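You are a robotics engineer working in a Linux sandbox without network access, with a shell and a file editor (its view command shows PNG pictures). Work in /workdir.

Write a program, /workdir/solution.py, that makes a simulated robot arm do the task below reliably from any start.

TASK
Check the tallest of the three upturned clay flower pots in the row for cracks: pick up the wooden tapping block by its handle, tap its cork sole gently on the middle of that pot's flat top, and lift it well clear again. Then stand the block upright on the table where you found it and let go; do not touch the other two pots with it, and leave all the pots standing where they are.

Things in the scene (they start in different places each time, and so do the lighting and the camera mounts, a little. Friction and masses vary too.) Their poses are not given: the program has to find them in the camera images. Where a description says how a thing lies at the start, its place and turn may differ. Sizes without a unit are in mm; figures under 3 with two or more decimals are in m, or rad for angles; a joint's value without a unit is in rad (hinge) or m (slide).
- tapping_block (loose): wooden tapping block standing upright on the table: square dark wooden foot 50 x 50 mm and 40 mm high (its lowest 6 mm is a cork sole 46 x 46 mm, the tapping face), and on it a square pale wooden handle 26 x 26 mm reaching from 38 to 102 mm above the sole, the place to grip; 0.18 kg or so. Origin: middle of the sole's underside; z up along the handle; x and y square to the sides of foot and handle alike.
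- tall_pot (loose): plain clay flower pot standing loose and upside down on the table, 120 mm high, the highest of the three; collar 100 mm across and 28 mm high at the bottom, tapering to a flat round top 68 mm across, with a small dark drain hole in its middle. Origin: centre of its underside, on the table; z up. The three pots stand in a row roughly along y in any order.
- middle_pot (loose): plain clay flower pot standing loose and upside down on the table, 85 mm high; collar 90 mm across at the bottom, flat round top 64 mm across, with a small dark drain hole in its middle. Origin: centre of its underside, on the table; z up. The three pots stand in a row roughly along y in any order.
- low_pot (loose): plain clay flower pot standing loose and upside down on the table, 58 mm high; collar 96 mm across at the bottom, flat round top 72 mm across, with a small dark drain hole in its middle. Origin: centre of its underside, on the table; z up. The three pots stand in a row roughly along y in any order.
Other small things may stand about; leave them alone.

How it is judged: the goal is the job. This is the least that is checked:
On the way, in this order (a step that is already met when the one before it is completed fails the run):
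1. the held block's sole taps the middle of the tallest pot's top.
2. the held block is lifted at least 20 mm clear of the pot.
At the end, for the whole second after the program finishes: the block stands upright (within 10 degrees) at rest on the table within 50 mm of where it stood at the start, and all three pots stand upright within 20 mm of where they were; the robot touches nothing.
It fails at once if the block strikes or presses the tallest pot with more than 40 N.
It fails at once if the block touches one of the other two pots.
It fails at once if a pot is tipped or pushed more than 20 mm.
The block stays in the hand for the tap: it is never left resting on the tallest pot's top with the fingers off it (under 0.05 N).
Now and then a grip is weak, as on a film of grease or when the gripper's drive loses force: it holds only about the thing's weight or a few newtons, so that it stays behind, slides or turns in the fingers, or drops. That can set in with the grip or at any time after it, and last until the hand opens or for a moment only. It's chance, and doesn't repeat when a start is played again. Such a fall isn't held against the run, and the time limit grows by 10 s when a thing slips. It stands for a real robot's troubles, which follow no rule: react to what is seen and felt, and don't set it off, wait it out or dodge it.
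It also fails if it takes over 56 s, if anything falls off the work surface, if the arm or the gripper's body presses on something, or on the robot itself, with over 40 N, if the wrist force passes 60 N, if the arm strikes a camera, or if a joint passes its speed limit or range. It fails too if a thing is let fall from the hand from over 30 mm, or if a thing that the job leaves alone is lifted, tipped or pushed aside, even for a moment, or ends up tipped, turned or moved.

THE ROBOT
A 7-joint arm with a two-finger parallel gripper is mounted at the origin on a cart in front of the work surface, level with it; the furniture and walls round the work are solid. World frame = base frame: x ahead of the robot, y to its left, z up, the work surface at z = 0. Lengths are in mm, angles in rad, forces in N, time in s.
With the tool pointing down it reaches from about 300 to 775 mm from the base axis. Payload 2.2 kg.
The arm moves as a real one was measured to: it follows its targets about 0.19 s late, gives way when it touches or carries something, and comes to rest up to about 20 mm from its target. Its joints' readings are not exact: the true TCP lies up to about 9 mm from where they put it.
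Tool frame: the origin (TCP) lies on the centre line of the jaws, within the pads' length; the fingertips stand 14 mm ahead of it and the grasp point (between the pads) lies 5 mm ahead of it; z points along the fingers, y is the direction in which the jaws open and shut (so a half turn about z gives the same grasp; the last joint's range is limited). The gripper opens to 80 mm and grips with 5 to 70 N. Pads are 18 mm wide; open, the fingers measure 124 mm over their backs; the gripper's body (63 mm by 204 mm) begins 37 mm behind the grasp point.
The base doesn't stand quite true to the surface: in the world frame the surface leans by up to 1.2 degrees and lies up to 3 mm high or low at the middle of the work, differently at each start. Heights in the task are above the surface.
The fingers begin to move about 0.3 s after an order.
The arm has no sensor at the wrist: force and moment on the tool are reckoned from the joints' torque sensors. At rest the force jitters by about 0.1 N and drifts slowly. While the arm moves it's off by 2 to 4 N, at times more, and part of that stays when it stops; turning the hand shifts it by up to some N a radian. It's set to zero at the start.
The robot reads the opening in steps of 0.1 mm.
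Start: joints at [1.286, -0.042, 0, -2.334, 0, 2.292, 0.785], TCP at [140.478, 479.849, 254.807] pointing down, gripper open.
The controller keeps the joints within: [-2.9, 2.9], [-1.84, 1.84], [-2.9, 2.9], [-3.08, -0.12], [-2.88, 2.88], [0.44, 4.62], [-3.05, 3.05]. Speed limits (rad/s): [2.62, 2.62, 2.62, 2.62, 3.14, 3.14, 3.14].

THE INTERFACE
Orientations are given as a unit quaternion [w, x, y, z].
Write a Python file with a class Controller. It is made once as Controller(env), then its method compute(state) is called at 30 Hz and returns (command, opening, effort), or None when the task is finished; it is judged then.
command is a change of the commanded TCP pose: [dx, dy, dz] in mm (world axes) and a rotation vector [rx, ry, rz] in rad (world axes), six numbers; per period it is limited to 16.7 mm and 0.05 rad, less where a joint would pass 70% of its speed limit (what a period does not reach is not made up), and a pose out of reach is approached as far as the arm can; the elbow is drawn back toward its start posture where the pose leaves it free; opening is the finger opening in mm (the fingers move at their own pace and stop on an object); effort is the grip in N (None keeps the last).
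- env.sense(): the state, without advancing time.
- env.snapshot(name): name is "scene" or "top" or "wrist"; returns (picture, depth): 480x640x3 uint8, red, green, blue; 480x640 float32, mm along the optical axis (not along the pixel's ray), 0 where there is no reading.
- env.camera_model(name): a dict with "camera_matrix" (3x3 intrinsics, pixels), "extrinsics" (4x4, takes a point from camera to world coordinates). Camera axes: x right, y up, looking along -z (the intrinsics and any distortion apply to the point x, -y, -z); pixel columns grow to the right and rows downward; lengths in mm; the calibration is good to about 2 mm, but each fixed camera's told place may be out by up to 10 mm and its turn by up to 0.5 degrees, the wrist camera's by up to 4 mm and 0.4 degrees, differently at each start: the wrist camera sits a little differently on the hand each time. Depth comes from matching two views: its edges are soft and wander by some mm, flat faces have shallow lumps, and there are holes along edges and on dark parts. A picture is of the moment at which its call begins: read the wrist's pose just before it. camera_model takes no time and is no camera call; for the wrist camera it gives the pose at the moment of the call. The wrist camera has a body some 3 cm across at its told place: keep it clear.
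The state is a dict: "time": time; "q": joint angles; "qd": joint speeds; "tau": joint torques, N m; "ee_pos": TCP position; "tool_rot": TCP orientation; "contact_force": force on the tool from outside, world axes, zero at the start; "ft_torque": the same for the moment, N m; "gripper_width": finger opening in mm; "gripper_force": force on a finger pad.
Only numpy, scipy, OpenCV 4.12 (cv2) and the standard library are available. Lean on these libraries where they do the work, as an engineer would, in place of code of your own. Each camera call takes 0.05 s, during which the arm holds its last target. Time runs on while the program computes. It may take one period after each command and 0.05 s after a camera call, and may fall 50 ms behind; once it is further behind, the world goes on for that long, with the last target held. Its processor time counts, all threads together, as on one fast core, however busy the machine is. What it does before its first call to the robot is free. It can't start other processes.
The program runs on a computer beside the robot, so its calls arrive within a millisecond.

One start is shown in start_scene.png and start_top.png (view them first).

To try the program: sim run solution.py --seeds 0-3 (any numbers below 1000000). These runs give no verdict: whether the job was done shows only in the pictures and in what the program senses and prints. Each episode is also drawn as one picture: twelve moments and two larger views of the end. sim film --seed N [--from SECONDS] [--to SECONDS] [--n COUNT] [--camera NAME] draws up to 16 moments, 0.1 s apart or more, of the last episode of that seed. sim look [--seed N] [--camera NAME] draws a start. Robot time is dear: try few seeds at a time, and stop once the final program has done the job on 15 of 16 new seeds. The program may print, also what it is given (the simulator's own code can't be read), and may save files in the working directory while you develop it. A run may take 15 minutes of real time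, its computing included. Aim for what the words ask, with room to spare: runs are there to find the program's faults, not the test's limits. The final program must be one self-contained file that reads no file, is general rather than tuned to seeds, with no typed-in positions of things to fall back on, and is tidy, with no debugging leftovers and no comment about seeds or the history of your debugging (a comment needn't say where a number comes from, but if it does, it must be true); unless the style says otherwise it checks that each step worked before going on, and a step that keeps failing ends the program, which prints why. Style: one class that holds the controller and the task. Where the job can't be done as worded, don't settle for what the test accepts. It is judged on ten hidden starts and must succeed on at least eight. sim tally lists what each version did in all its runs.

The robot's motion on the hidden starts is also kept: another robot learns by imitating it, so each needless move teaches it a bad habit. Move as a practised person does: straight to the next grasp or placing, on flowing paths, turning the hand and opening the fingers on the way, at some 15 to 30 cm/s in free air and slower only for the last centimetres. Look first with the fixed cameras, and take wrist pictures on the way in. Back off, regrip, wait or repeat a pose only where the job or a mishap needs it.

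View /workdir/start_scene.png

View /workdir/start_top.png

```bash
cd /workdir; ls -la; sim --help; sim run --help; sim look --help; sim film --help; nproc; python3 -c "import numpy, scipy, cv2; print(numpy.__version__, scipy.__version__)"; python3 -c "import matplotlib"
```

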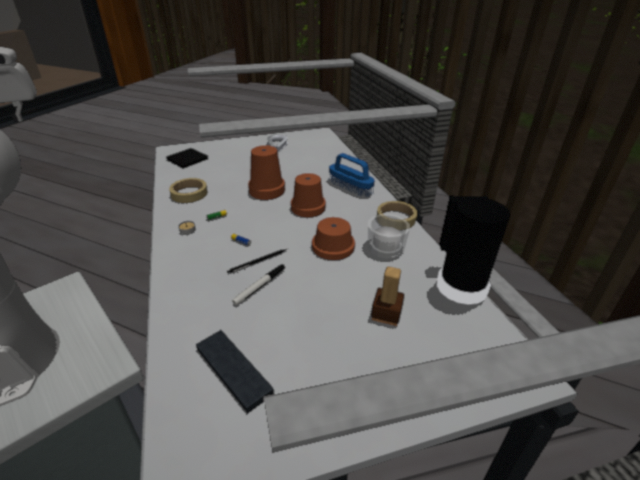

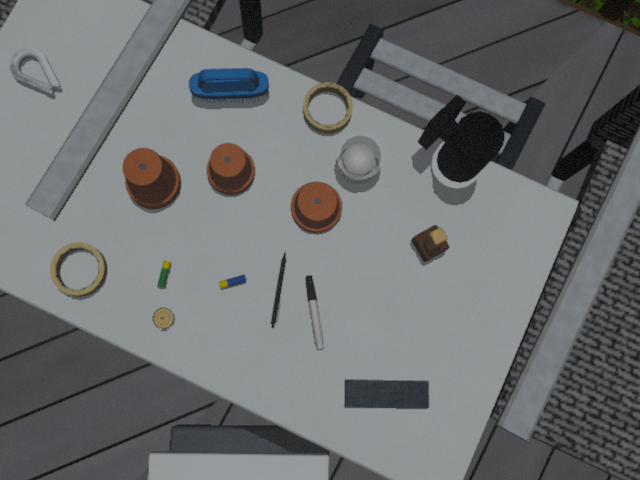

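```text
total 828
drwxr-xr-x  3 agent agent   4096 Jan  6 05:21 .
drwxr-xr-x 23 root  root    4096 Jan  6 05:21 ..
drwxr-xr-x  2 agent agent   4096 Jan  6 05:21 pics
-rw-r--r--  1 agent agent 362203 Jan  1  1970 start_scene.png
-rw-r--r--  1 agent agent 469615 Jan  1  1970 start_top.png
usage: sim [-h] {run,look,film,tally} ...

positional arguments:
  {run,look,film,tally}

options:
  -h, --help            show this help message and exit
usage: sim run [-h] [--seeds SEEDS] [--film] program

positional arguments:
  program

options:
  -h, --help     show this help message and exit
  --seeds SEEDS
  --film
usage: sim look [-h] [--seed SEED] [--camera CAMERA]

options:
  -h, --help       show this help message and exit
  --seed SEED
  --camera CAMERA
usage: sim film [-h] [--seed SEED] [--from START] [--to STOP] [--n N]
                [--camera CAMERA]

options:
  -h, --help       show this help message and exit
  --seed SEED
  --from START
  --to STOP
  --n N
  --camera CAMERA
4
2.3.5 1.16.1
Traceback (most recent call last):
  File "<string>", line 1, in <module>
    import matplotlib
ModuleNotFoundError: No module named 'matplotlib'
```

```bash
cd /workdir; mkdir -p data; cat > cap.py <<'E'
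import numpy as np, pickle, time, os
class Controller:
    def __init__(s, env):
        s.env=env
        d={}
        d['state']=env.sense()
        for n in ('scene','top','wrist'):
            d[n]=(env.camera_model(n),)+tuple(env.snapshot(n))
        k=len(os.listdir('data'))
        pickle.dump(d,open('data/s%02d.pkl'%k,'wb'))
        print(k)
        if k==0:
            print(d['state']); print([d[n][0] for n in ('scene','top','wrist')])
    def compute(s,st): return None
E
sim run cap.py --seeds 0-11; ls data pics; sim tally
```

```text
seed 0: ran (1.45 s)
  peaks (forces smoothed over 0.04 s; joint_speed as a share of its limit): {'wrist_N': 0.05, 'joint_speed': 0.0}
  printed:
    2
seed 1: ran (1.45 s)
  peaks (forces smoothed over 0.04 s; joint_speed as a share of its limit): {'wrist_N': 0.05, 'joint_speed': 0.0}
  printed:
    3
seed 2: ran (1.45 s)
  peaks (forces smoothed over 0.04 s; joint_speed as a share of its limit): {'wrist_N': 0.03, 'joint_speed': 0.0}
  printed:
    1
seed 3: ran (1.45 s)
  peaks (forces smoothed over 0.04 s; joint_speed as a share of its limit): {'wrist_N': 0.06, 'joint_speed': 0.0}
  printed:
    0
    {'time': 0.0, 'q': array([ 1.28590219e+00, -3.70125079e-02,  9.91970239e-05, -2.33351467e+00,
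           -1.60215403e-05,  2.29245546e+00,  7.85402359e-01]), 'qd': array([ 1.71926211e-04,  7.06702755e-04, -2.57472202e-04, -3.76382622e-04,
           -1.05746807e-04, -3.56544420e-04,  3.48989352e-06]), 'tau': array([  0.47500593, -27.67420264,   0.4443056 ,  20.89101483,
             0.46193785,   2.3654458 ,  -0.03944429]), 'ee_pos': array([140.45787975, 479.77630517, 252.74773705]), 'tool_rot': array([ 0.00121948,  0.80029696,  0.59960044, -0.00161458]), 'contact_force': array([0., 0., 0.]), 'ft_torque': array([-0.00150044, -0.00208589, -0.00318968]), 'gripper_force': 0.0, 'gripper_width': 80.496}
    [{'camera_matrix': array([[405.02099703,   0.        , 311.15550636],
           [  0.        , 405.02099703, 232.70712144],
           [  0.        ,   0.        ,   1.        ]]), 'extrinsics': array([[ 7.85102696e-01,  3.17485594e-01, -5.31805091e-01,
             8.67733879e+01],
           [-6.18334946e-01,  4.51285993e-01, -6.43430530e-01,
            -6.34832586e+02],
           [ 3.57162647e-02,  8.33992716e-01,  5.50618288e-01,
             5.06471400e+02],
           [ 0.00000000e+00,  0.00000000e+00,  0.00000000e+00,
             1.00000000e+00]])}, {'camera_matrix': array([[734.326926  ,   0.        , 307.00808689],
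           [  0.        , 734.326926  , 239.82045185],
           [  0.        ,   0.        ,   1.        ]]), 'extrinsics': array([[-1.20913588e-02,  9.83773536e-01, -1.79006785e-01,
             3.00340841e+02],
           [-9.99891143e-01, -1.34094727e-02, -6.15530749e-03,
            -1.11194391e+02],
           [-8.45581521e-03,  1.78912873e-01,  9.83828584e-01,
             1.34446500e+03],
           [ 0.00000000e+00,  0.00000000e+00,  0.00000000e+00,
             1.00000000e+00]])}, {'camera_matrix': array([[363.28022069,   0.        , 312.34973608],
           [  0.        , 363.28022069, 240.54215799],
           [  0.        ,   0.        ,   1.        ]]), 'extrinsics': array([[ 9.59988019e-01,  2.61196253e-01,  1.00992673e-01,
             1.68700201e+02],
           [-2.80038314e-01,  8.93777608e-01,  3.50342876e-01,
             5.54257134e+02],
           [ 1.24325668e-03, -3.64606781e-01,  9.31160754e-01,
             3.31814723e+02],
           [ 0.00000000e+00,  0.00000000e+00,  0.00000000e+00,
             1.00000000e+00]])}]
seed 4: ran (1.45 s)
  peaks (forces smoothed over 0.04 s; joint_speed as a share of its limit): {'wrist_N': 0.04, 'joint_speed': 0.0}
  printed:
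    6
seed 5: ran (1.45 s)
  peaks (forces smoothed over 0.04 s; joint_speed as a share of its limit): {'wrist_N': 0.02, 'joint_speed': 0.0}
  printed:
    4
seed 6: ran (1.45 s)
  peaks (forces smoothed over 0.04 s; joint_speed as a share of its limit): {'wrist_N': 0.04, 'joint_speed': 0.0}
  printed:
    5
seed 7: ran (1.45 s)
  peaks (forces smoothed over 0.04 s; joint_speed as a share of its limit): {'wrist_N': 0.03, 'joint_speed': 0.0}
  printed:
    7
seed 8: ran (1.45 s)
  peaks (forces smoothed over 0.04 s; joint_speed as a share of its limit): {'wrist_N': 0.05, 'joint_speed': 0.0}
  printed:
    10
seed 9: ran (1.45 s)
  peaks (forces smoothed over 0.04 s; joint_speed as a share of its limit): {'wrist_N': 0.04, 'joint_speed': 0.0}
  printed:
    9
seed 10: ran (1.45 s)
  peaks (forces smoothed over 0.04 s; joint_speed as a share of its limit): {'wrist_N': 0.04, 'joint_speed': 0.0}
  printed:
    8
seed 11: ran (1.45 s)
  peaks (forces smoothed over 0.04 s; joint_speed as a share of its limit): {'wrist_N': 0.04, 'joint_speed': 0.0}
  printed:
    11
12 run
data:
s00.pkl
s01.pkl
s02.pkl
s03.pkl
s04.pkl
s05.pkl
s06.pkl
s07.pkl
s08.pkl
s09.pkl
s10.pkl
s11.pkl

pics:
version 1, cap.py: 12 runs, on seeds 0-11; peak wrist force 0 N, highest fall 0 mm, largest shift of a thing to be left alone 0 mm
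The program as it stands hasn't run.
```

```bash
cd /workdir; m=(2 3 1 0 6 4 5 7 10 9 8 11); for i in $(seq 0 11); do mv data/s$(printf %02d ${m[$i]}).pkl data/seed$i.pkl; done
cat > mont.py <<'E'
import pickle,numpy as np,cv2
D=[pickle.load(open(f'data/seed{i}.pkl','rb')) for i in range(12)]
for n in ('top','scene'):
    im=np.vstack([np.hstack([D[r*3+c][n][1] for c in range(3)]) for r in range(4)])
    cv2.imwrite(f'm_{n}.png',im[...,::-1])
for d in D: print([np.round(d[n][0]['extrinsics'][:3,3]) for n in('top','scene','wrist')], d['top'][0]['camera_matrix'][0,0], d['wrist'][0]['camera_matrix'][0,0])
E
python3 mont.py
```

View /workdir/m_top.png

View /workdir/m_scene.png

```text
[array([ 328.,  -99., 1335.]), array([  92., -653.,  509.]), array([169., 554., 332.])] 734.3269260025845 363.2802206870871
[array([ 344.,  -92., 1327.]), array([ 118., -627.,  518.]), array([169., 554., 332.])] 734.3269260025845 363.2802206870871
[array([ 308., -122., 1356.]), array([  84., -652.,  507.]), array([169., 554., 332.])] 734.3269260025845 363.2802206870871
[array([ 300., -111., 1344.]), array([  87., -635.,  506.]), array([169., 554., 332.])] 734.3269260025845 363.2802206870871
[array([ 341.,  -92., 1324.]), array([ 109., -620.,  546.]), array([169., 554., 332.])] 734.3269260025845 363.2802206870871
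[array([ 302., -120., 1349.]), array([ 101., -626.,  502.]), array([169., 554., 332.])] 734.3269260025845 363.2802206870871
[array([ 327., -119., 1360.]), array([ 118., -618.,  543.]), array([169., 554., 332.])] 734.3269260025845 363.2802206870871
[array([ 310., -108., 1321.]), array([  72., -646.,  494.]), array([169., 554., 332.])] 734.3269260025845 363.2802206870871
[array([ 309.,  -90., 1347.]), array([  83., -625.,  533.]), array([169., 554., 332.])] 734.3269260025845 363.2802206870871
[array([ 320.,  -90., 1352.]), array([  93., -609.,  519.]), array([169., 554., 332.])] 734.3269260025845 363.2802206870871
[array([ 333., -113., 1360.]), array([  86., -626.,  513.]), array([169., 554., 332.])] 734.3269260025845 363.2802206870871
[array([ 290.,  -90., 1319.]), array([  75., -619.,  527.]), array([169., 554., 332.])] 734.3269260025845 363.2802206870871
```

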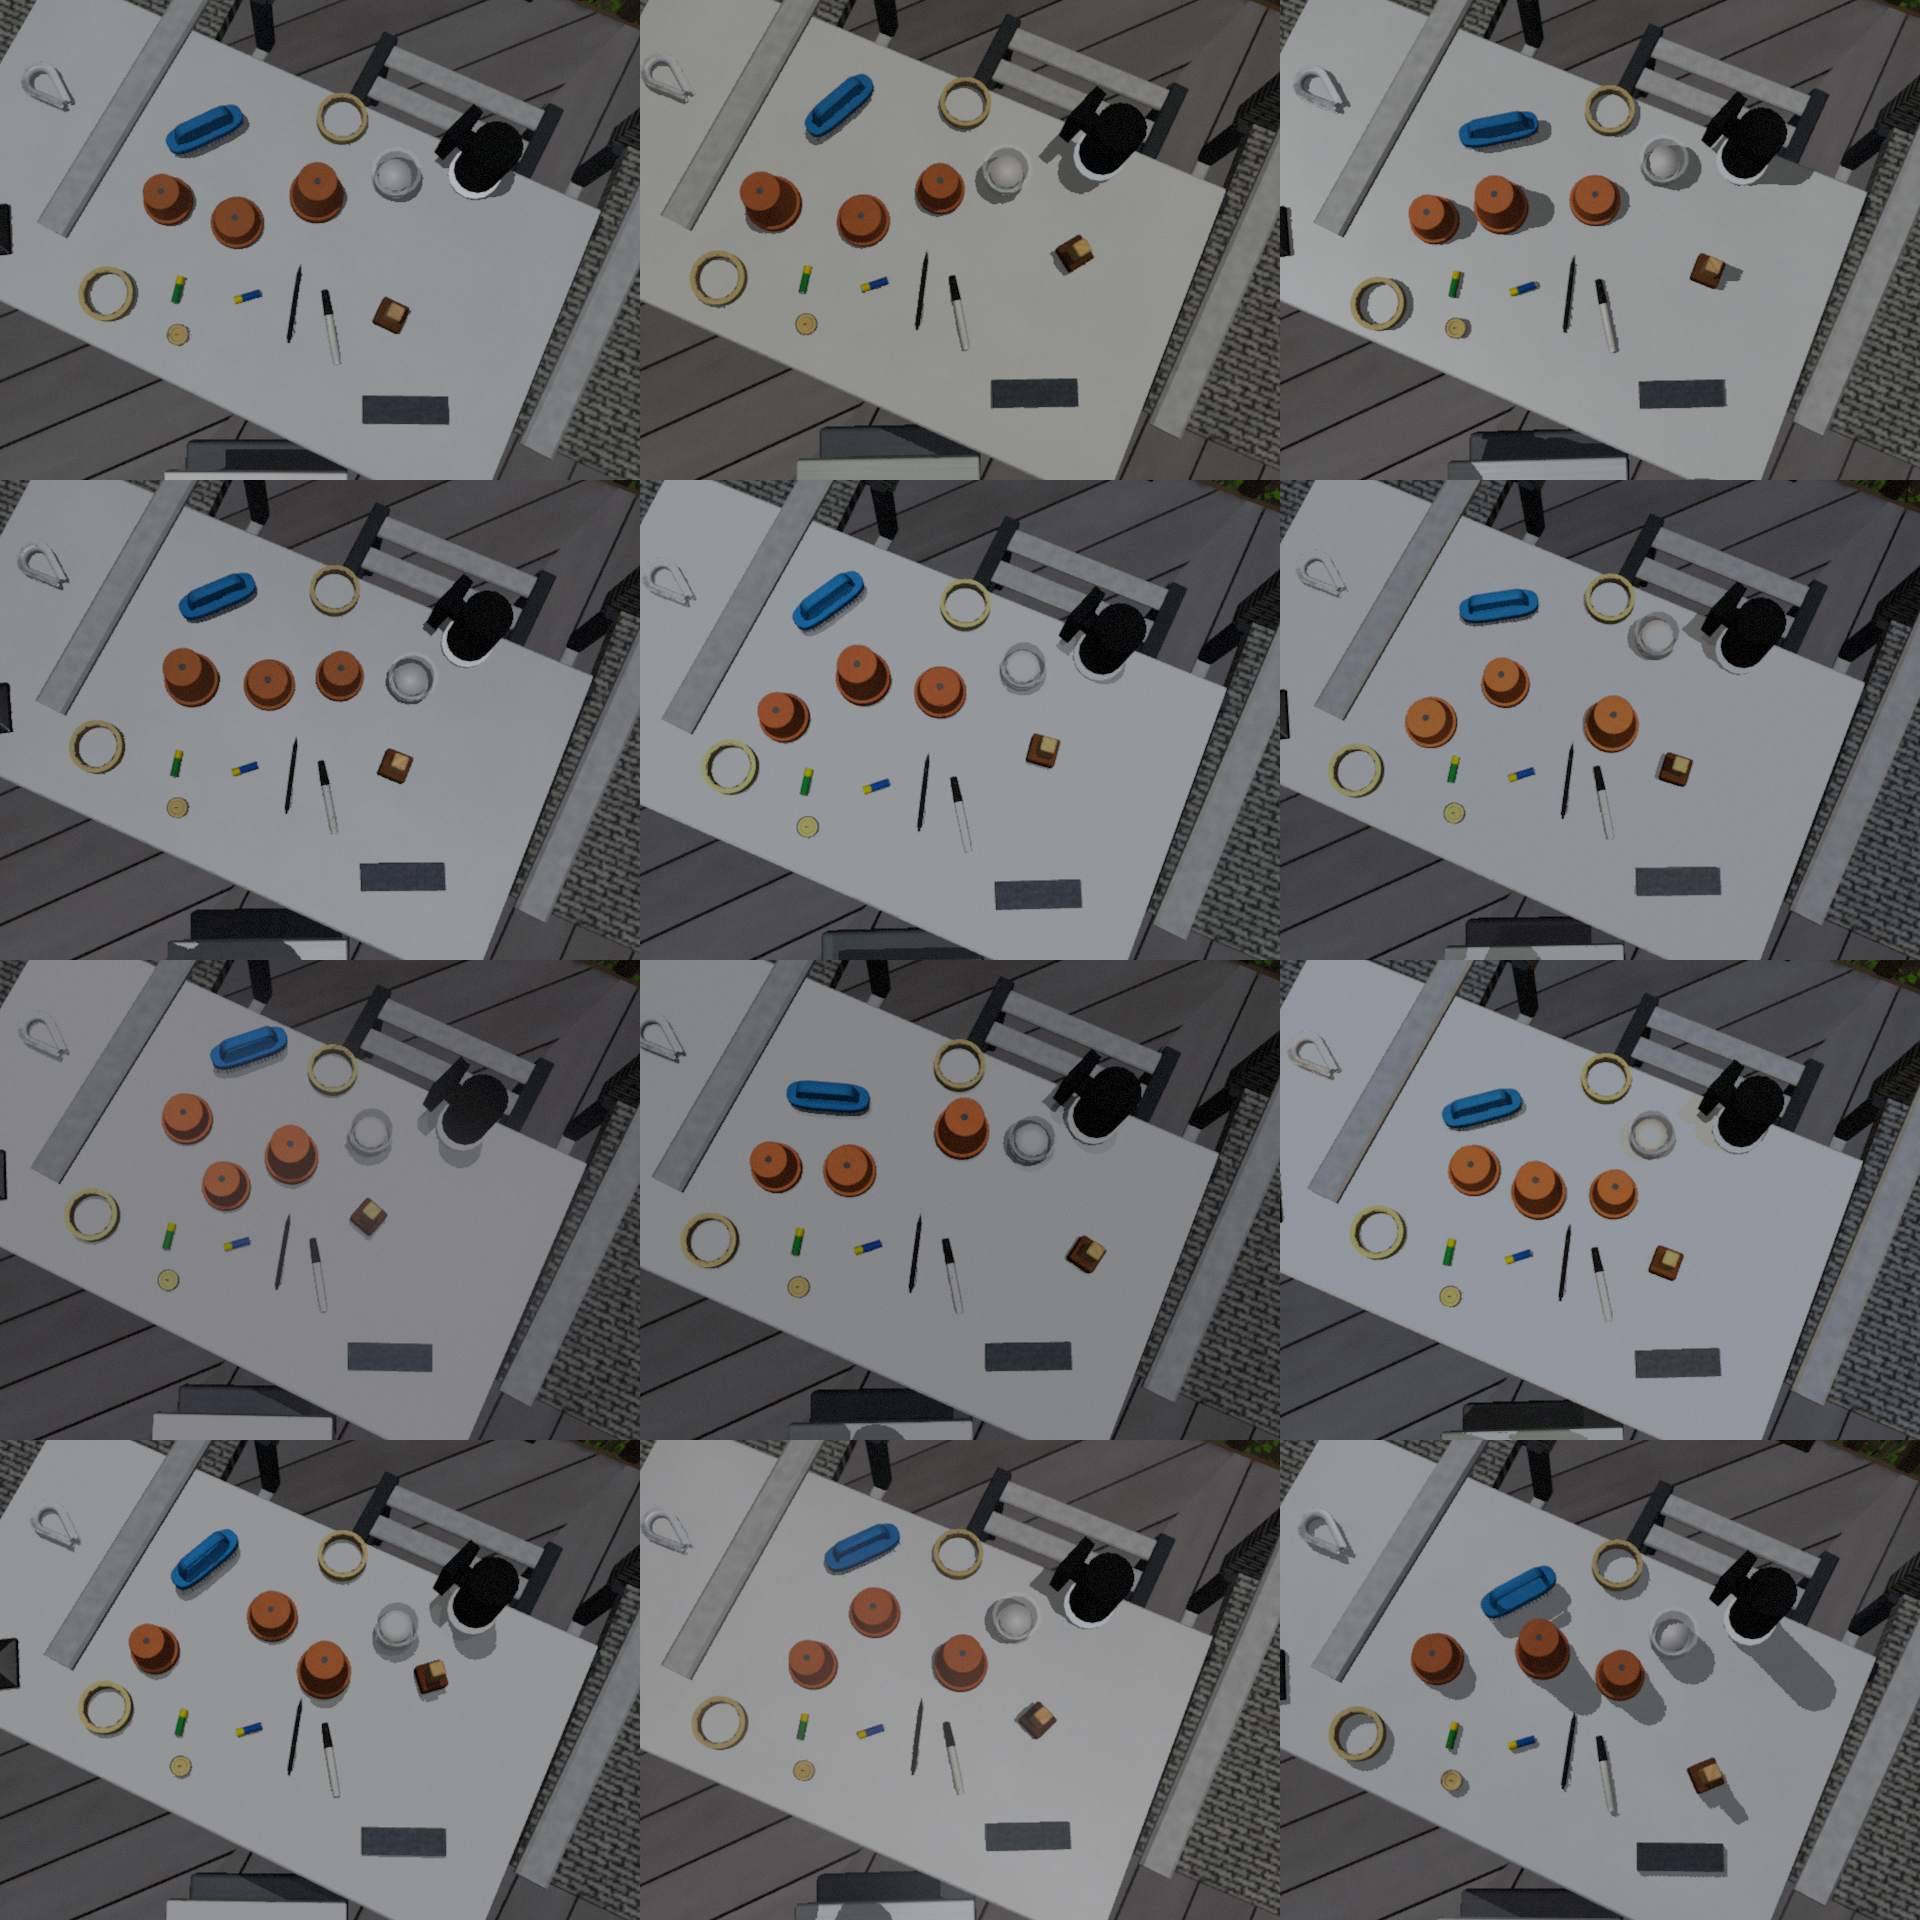

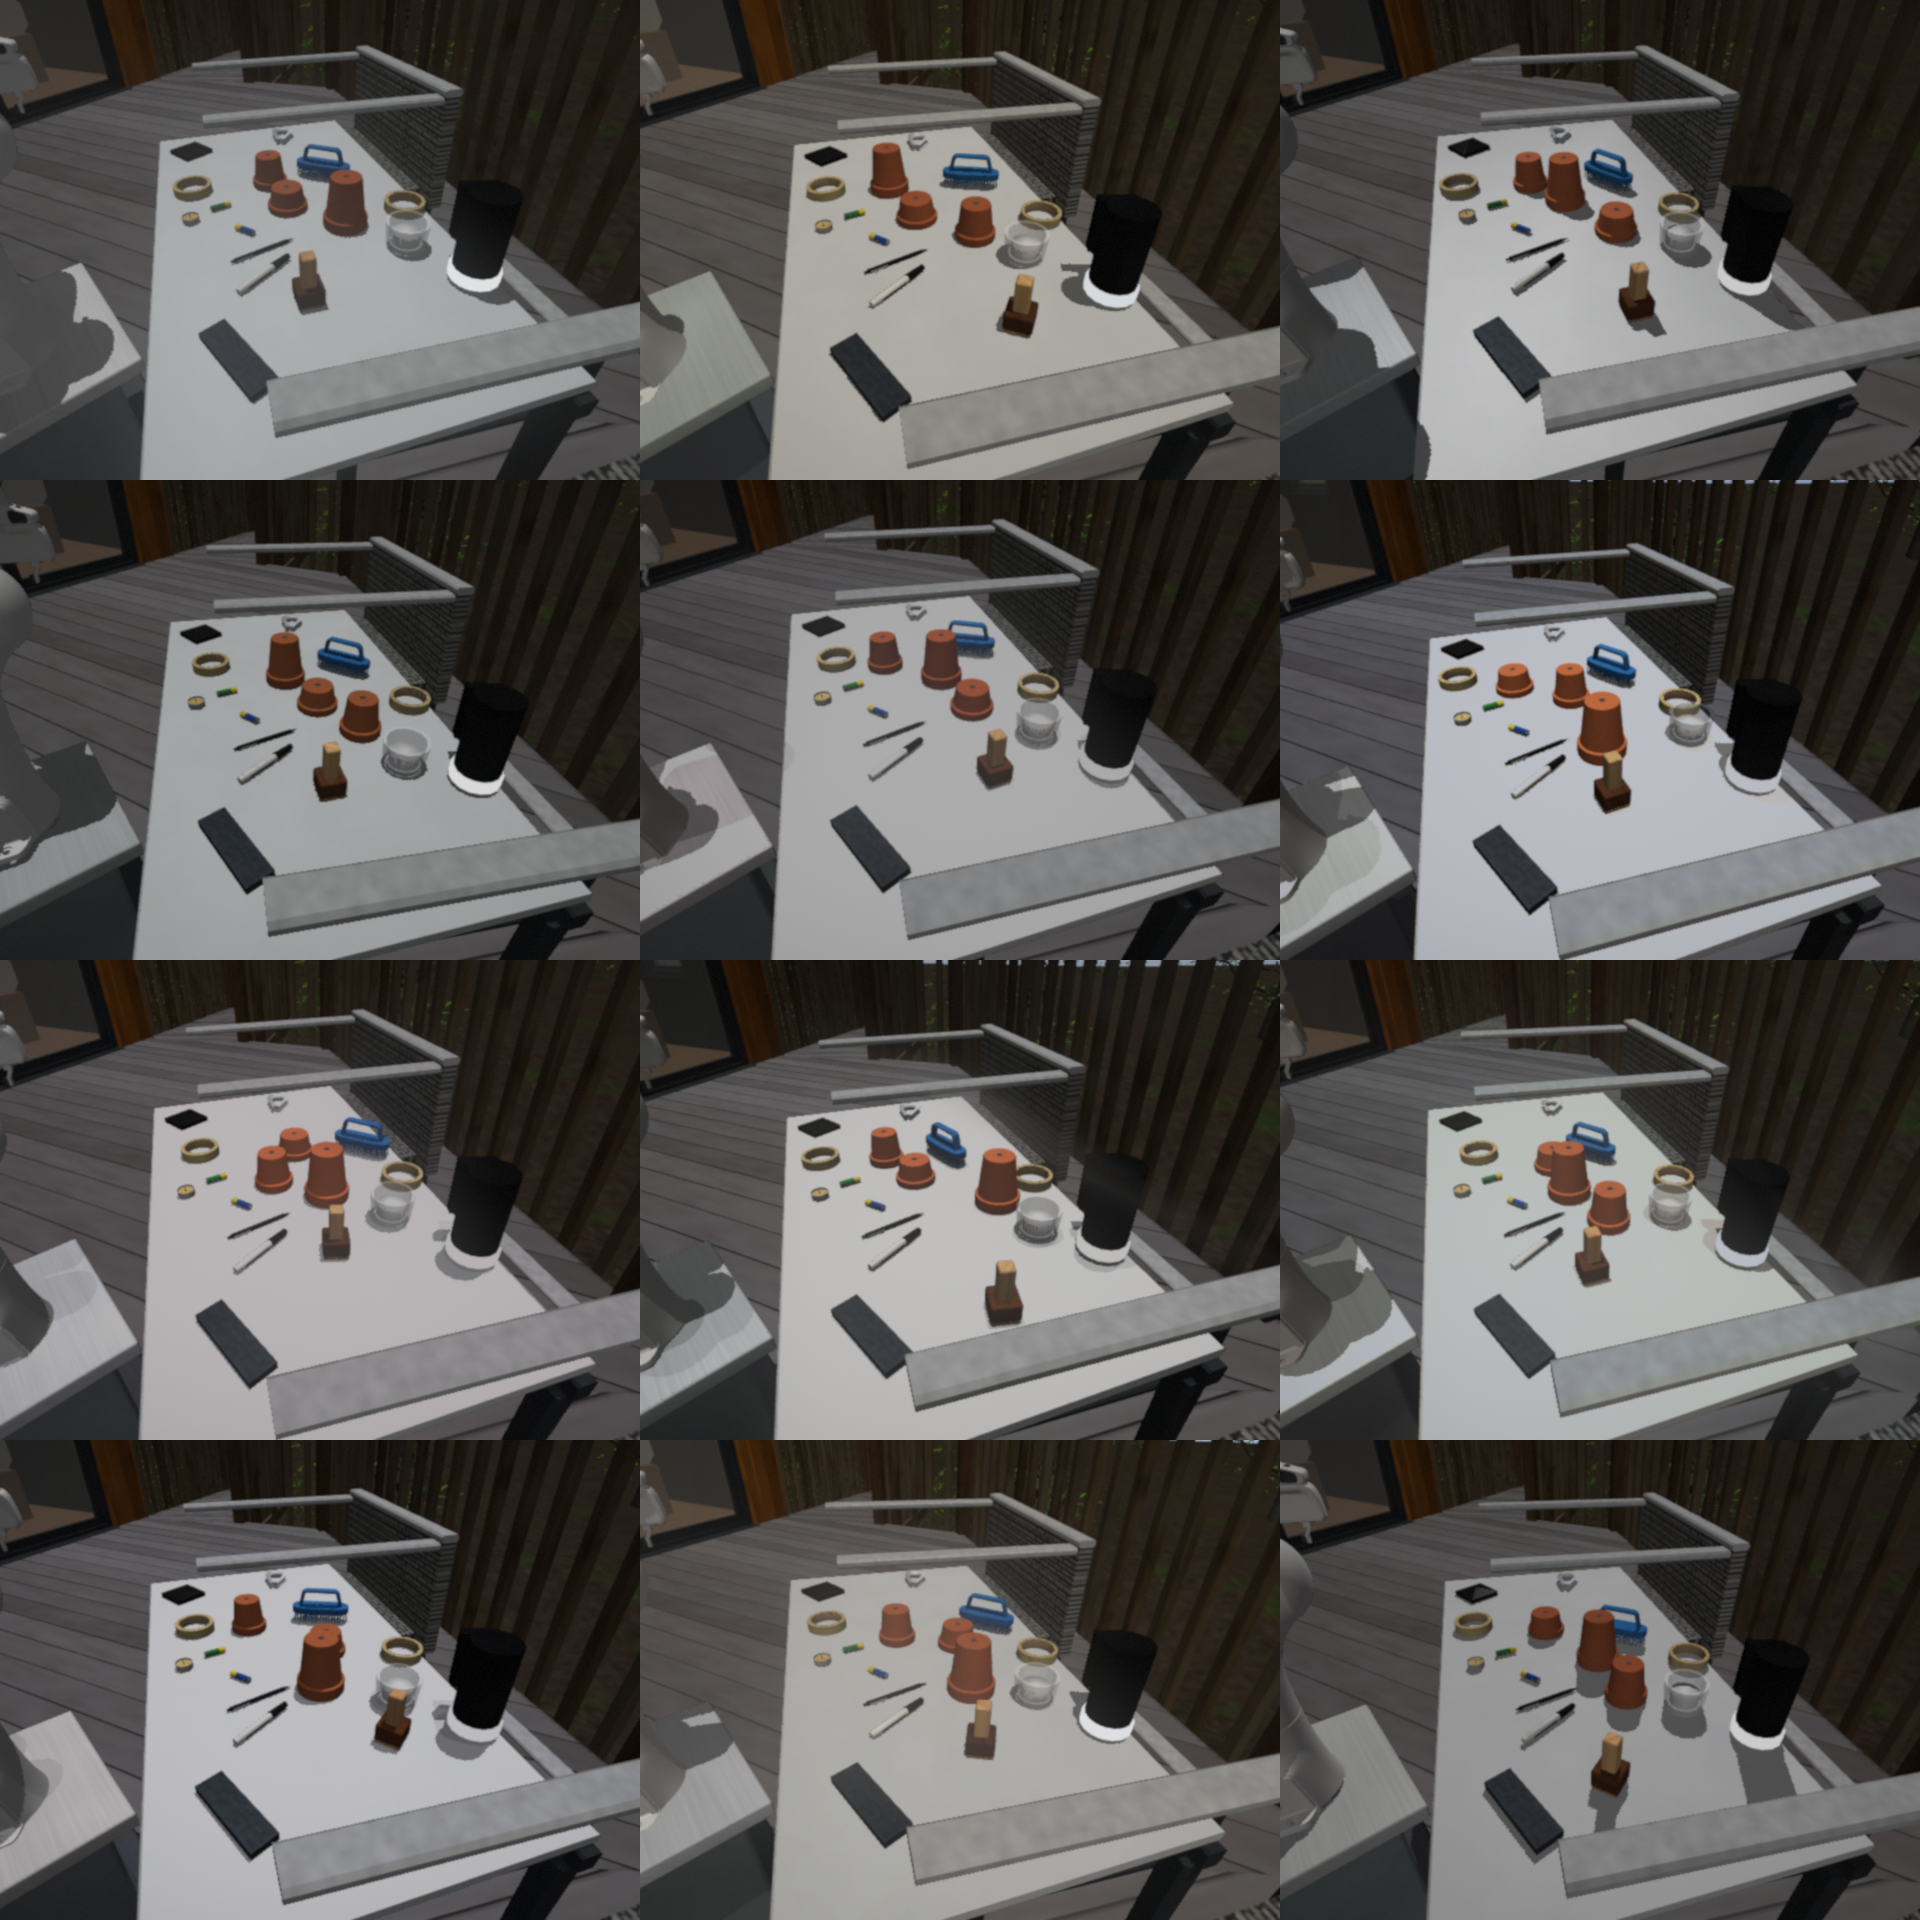

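```bash
cd /workdir; cat > hm.py <<'E'
import pickle,numpy as np,cv2
from scipy.spatial.transform import Rotation as R
def cloud(m,d):
    K=m['camera_matrix'];T=m['extrinsics']
    v,u=np.mgrid[:480,:640]
    P=np.stack([(u-K[0,2])/K[0,0]*d,-(v-K[1,2])/K[1,1]*d,-d],-1)
    return P@T[:3,:3].T+T[:3,3]
if __name__=='__main__':
  rows=[]
  for i in (0,9):
    d=pickle.load(open(f'data/seed{i}.pkl','rb'))
    r=[]
    for n in('top','scene'):
        m,im,z=d[n];P=cloud(m,z)
        c=cv2.applyColorMap(np.clip((P[...,2]+20)/280*255,0,255).astype('u1'),cv2.COLORMAP_TURBO);c[z==0]=0
        r.append(c)
    r.append(d['wrist'][1][...,::-1])
    rows.append(np.hstack(r))
    m,im,z=d['top'];P=cloud(m,z)
    if i==0:
        for p in [(60,215),(110,130),(170,20),(490,150),(460,125),(545,440),(600,300),(396,310),(317,178),(397,175),(430,70),(200,125)]: print(p,P[p[1],p[0]].round(),z[p[1],p[0]])
        print(np.round(P[298:334:2,376:412:2,2]).astype(int))
        s=d['state'];Rt=R.from_quat(s['tool_rot'],scalar_first=True).as_matrix();T=d['wrist'][0]['extrinsics']
        print(Rt,Rt.T@T[:3,:3],Rt.T@(T[:3,3]-s['ee_pos']))
  cv2.imwrite('o.png',np.vstack(rows))
E
python3 hm.py
```

View /workdir/o.png

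```text
(60, 215) [578. 313. 170.] 1194.4377
(110, 130) [722. 238. 170.] 1218.4976
(170, 20) [918. 145. 170.] 1252.1971
(490, 150) [ 681. -386.  185.] 1190.9484
(460, 125) [ 328.  -99. 1335.] 0.0
(545, 440) [ 224. -454.  168.] 1126.9023
(600, 300) [ 439. -555.  164.] 1167.3981
(396, 310) [ 428. -237.  109.] 1223.111
(317, 178) [ 651. -106.  126.] 1246.1519
(397, 175) [ 678. -251.   42.] 1332.5946
(430, 70) [ 955. -347. -134.] 1554.2881
(200, 125) [761. 103.  82.] 1310.5358
[[   7    5    7   16   26   27   32   31   23   22   20   14    5    3
    12    4    8    4]
 [   0    7   10   20   27   39   44   43   44   40 1335 1335   25   20
    14    7    6    5]
 [   2    7   13   32   32   47   42   57   66   78 1335 1335 1335 1335
  1335   23   15    5]
 [  11   12   17   34   45   47   55   70   90   97   96   94 1335 1335
  1335 1335   19   12]
 [   4   13   24   40   43   54   70   90   95  105  107  105  103 1335
  1335   58 1335   16]
 [   8   20   37   47   51   62   86  101  103  109  106  109  103  101
    93   69   37   16]
 [  17   30   36   45   55   76   92  108  103  111  109  110  109  100
    82   59   32   16]
 [  23   39   41   51   65   83  104  108  104  106  107  107  106   89
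  1335   52   25   13]
 [  34   36   46   54   70   94  101  104  105  108  107  107  100 1335
    56   36   22    6]
 [  36   45   42   54   67   84   89   96   98   99  104  101   87 1335
    44   25   17   14]
 [  41   47   52   46   60   63   73   74   84   87   91   89 1335   54
    31   17   14    4]
 [  41   44   40   44   44   49   55   62   63   66 1335 1335 1335   41
    19   10    8    6]
 [  31   36   37   41   44   45   45   45   49   51   51   54   46   33
    18   12    6    1]
 [  15   18   28   32   29   38   38   35   40   46   49   44   41   24
    14    9    5    4]
 [   7   13   14   15   18   26   32   37   39   43   44   44   38   22
    16    6    2    7]
 [   6    8    9    8   10 1335   20   27   33   36   45   45   29   17
     9   13    2 1335]
 [   8    6    0   10    4    4   14 1335   24   31   39   37   26   12
     5    8    3    6]
 [  12    6    4    3    7    1    3    8   10   22   22   30   13   14
    12    8    5    3]]
[[ 2.80953481e-01  9.59720733e-01 -1.12067209e-03]
 [ 9.59712833e-01 -2.80955715e-01 -3.89425663e-03]
 [-4.05225806e-03  1.85815734e-05 -9.99991789e-01]] [[ 9.48226279e-04  9.32631138e-01  3.60829962e-01]
 [ 9.99998799e-01 -4.41941316e-04 -1.48562194e-03]
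 [-1.22607161e-03  3.60830937e-01 -9.32630437e-01]] [ 79.09470485   6.17975434 -79.38957451]
```

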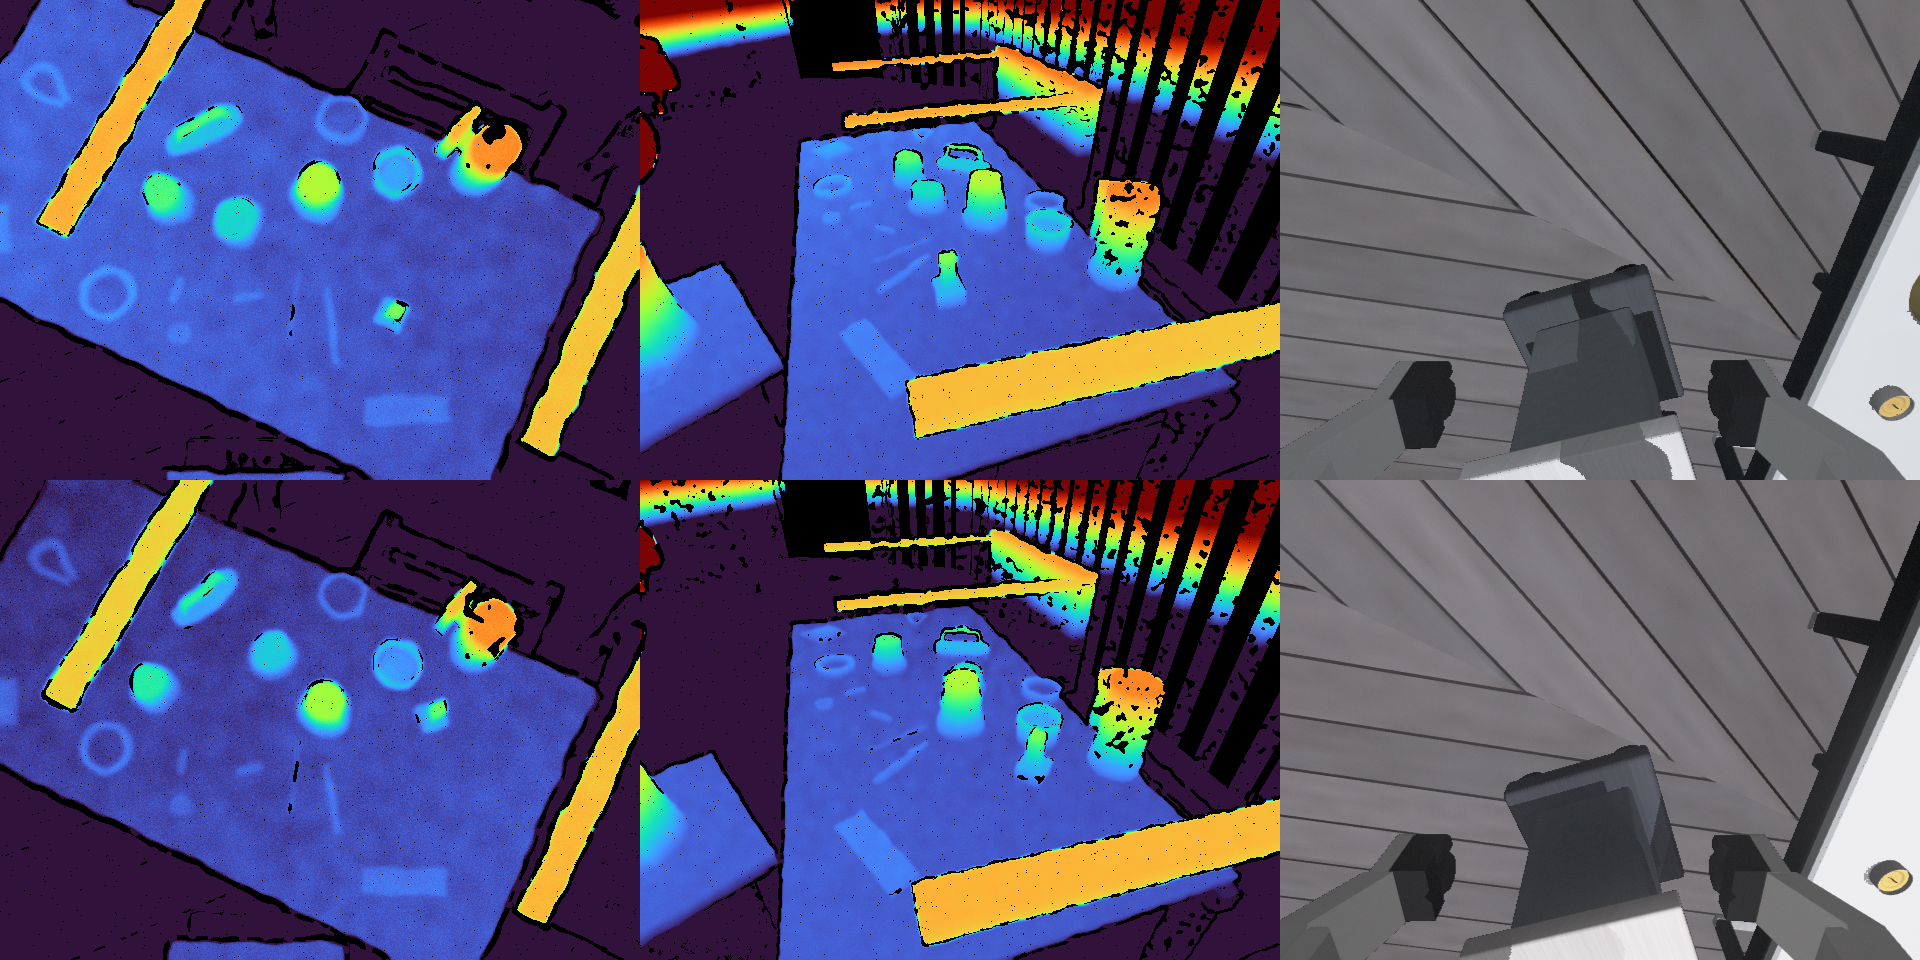

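```bash
cd /workdir; cat > t1.py <<'E'
import pickle,numpy as np,cv2
from hm import cloud
out=[]
for i in range(12):
    d=pickle.load(open(f'data/seed{i}.pkl','rb'));m,im,z=d['top'];P=cloud(m,z)
    s=P[::6,::6][z[::6,::6]>0];s=s[(abs(s[:,2])<35)&(s[:,0]>250)]
    for tol in(35,12,6,5):
        if tol==35:k=np.ones(len(s),bool)
        else:k=abs(s[:,2]-s[:,:2]@c[:2]-c[2])<tol
        c=np.linalg.lstsq(np.c_[s[k,:2],np.ones(k.sum())],s[k,2],rcond=None)[0]
    h=P[...,2]-P[...,:2]@c[:2]-c[2]
    f=cv2.GaussianBlur(im,(3,3),0).astype('f4')
    warm=(f[...,0]-f[...,2])/(f[...,0]+f[...,2]+20)
    mask=(warm>.13)&(z>0)&(h>32)
    n,l,st,_=cv2.connectedComponentsWithStats(mask.astype('u1'))
    print(i,c.round(3),'table warm',np.median(warm[abs(h)<4]).round(3))
    for k in range(1,n):
        if st[k,4]<60:continue
        q=l==k;t=np.percentile(h[q],90);tp=q&(h>t-10)
        print('   ',st[k,4],tp.sum(),np.median(h[tp]).round(),P[tp].mean(0).round(),np.median(f[tp],0),np.median(warm[tp]).round(2))
        if tp.sum()<350:
            v,u=np.argwhere(tp).mean(0).astype(int)
            out.append(np.vstack([cv2.resize(im[v-30:v+40,u-40:u+30,::-1],None,fx=2.5,fy=2.5),cv2.cvtColor(cv2.resize(np.clip(warm*600,0,255).astype('u1')[v-30:v+40,u-40:u+30],None,fx=2.5,fy=2.5),8)]))
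cv2.imwrite('o.png',np.vstack([np.hstack(out[:6]),np.hstack(out[6:12])]))
E
python3 t1.py
```

View /workdir/o.png

```text
0 [-4.0000e-03  1.2000e-02  1.0255e+01] table warm -0.016
    2039 997 119.0 [ 642. -108.  125.] [120.  67.  37.] 0.46
    1460 831 83.0 [635. 166.  93.] [120.  67.  38.] 0.46
    1542 1216 56.0 [595.  38.  64.] [119.  66.  37.] 0.46
    556 145 100.0 [ 428. -236.  105.] [140. 110.  74.] 0.28
1 [-1.900e-02  5.000e-03  8.366e+00] table warm 0.011
    1337 781 84.0 [618. -90.  80.] [122.  64.  32.] 0.51
    2163 1037 118.0 [598. 210. 115.] [120.  63.  31.] 0.51
    1480 1102 57.0 [563.  52.  55.] [122.  64.  32.] 0.51
    675 166 96.0 [ 496. -325.   93.] [147. 118.  69.] 0.33
2 [0.005 0.017 2.213] table warm -0.007
    1909 962 118.0 [615.  54. 124.] [140.  77.  42.] 0.49
    1483 1032 58.0 [ 622. -114.   62.] [139.  76.  41.] 0.49
    1391 792 85.0 [595. 180.  93.] [143.  79.  43.] 0.48
    542 141 96.0 [ 483. -319.   95.] [144. 115.  73.] 0.3
3 [ 0.017 -0.    -5.35 ] table warm -0.022
    2088 1024 118.0 [616. 107. 123.] [119.  67.  37.] 0.46
    1389 819 84.0 [ 619. -163.   89.] [119.  67.  37.] 0.46
    1363 949 59.0 [608. -35.  63.] [121.  68.  38.] 0.46
    578 125 99.0 [ 453. -260.  101.] [154. 127.  87.] 0.26
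4 [-0.016 -0.002 -1.114] table warm -0.022
    2084 1054 119.0 [646.  38. 108.] [143.  76.  43.] 0.49
    1424 1032 57.0 [617. -98.  46.] [142.  75.  43.] 0.48
    1503 907 84.0 [578. 188.  73.] [142.  76.  43.] 0.48
    565 122 98.0 [ 499. -277.   89.] [149. 135.  90.] 0.23
5 [-1.000e-03  1.700e-02 -9.371e+00] table warm -0.029
    1437 840 84.0 [624.  48.  75.] [146.  89.  45.] 0.48
    1881 993 120.0 [ 544. -151.  108.] [146.  89.  45.] 0.47
    1435 1081 56.0 [557. 183.  49.] [146.  90.  46.] 0.47
    539 131 101.0 [ 456. -264.   86.] [144. 130.  84.] 0.24
6 [-1.400e-02 -1.000e-03  5.528e+00] table warm -0.014
    1489 1056 58.0 [688. 119.  54.] [135.  80.  52.] 0.4
    1773 923 118.0 [616. -80. 115.] [135.  81.  57.] 0.37
    1369 806 83.0 [562.  38.  80.] [135.  83.  56.] 0.37
    401 121 98.0 [ 510. -225.   97.] [133. 122.  88.] 0.18
7 [0.016 0.017 1.201] table warm -0.014
    2104 1027 120.0 [ 659. -153.  128.] [134.  72.  37.] 0.51
    1668 995 85.0 [596. 178.  98.] [132.  71.  36.] 0.51
    1645 1213 56.0 [590.  49.  68.] [133.  71.  37.] 0.51
    637 147 98.0 [ 436. -366.   99.] [133. 111.  69.] 0.29
8 [-1.000e-02 -1.000e-03  6.223e+00] table warm -0.037
    1383 1063 56.0 [618.  92.  56.] [150.  86.  43.] 0.5
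    1957 962 120.0 [570. -25. 121.] [150.  86.  43.] 0.5
    1405 809 85.0 [ 562. -163.   86.] [150.  87.  43.] 0.5
    631 148 98.0 [ 436. -250.  100.] [148. 135.  86.] 0.25
9 [-1.400e-02 -7.000e-03  7.568e+00] table warm -0.009
    1416 960 59.0 [677. -17.  57.] [133.  73.  40.] 0.48
    1403 785 82.0 [613. 200.  79.] [134.  74.  40.] 0.48
    1974 969 118.0 [ 572. -113.  118.] [135.  74.  41.] 0.48
    625 149 98.0 [ 562. -309.  100.] [148. 119.  77.] 0.29
10 [-0.016  0.016  9.281] table warm -0.006
    1551 1194 56.0 [676.   9.  55.] [131.  76.  53.] 0.38
    1946 1099 119.0 [ 572. -144.  116.] [133.  77.  52.] 0.39
    1421 815 86.0 [582. 125.  87.] [132.  78.  55.] 0.37
    449 117 98.0 [ 465. -283.   95.] [152. 123.  83.] 0.27
11 [ 2.000e-03 -7.000e-03 -8.641e+00] table warm -0.016
    2042 981 118.0 [606. -16. 110.] [114.  60.  33.] 0.49
    1367 999 57.0 [592. 178.  48.] [118.  62.  34.] 0.49
    1323 806 82.0 [ 565. -156.   76.] [118.  62.  34.] 0.49
    693 187 99.0 [ 384. -305.   92.] [144. 113.  74.] 0.29
```

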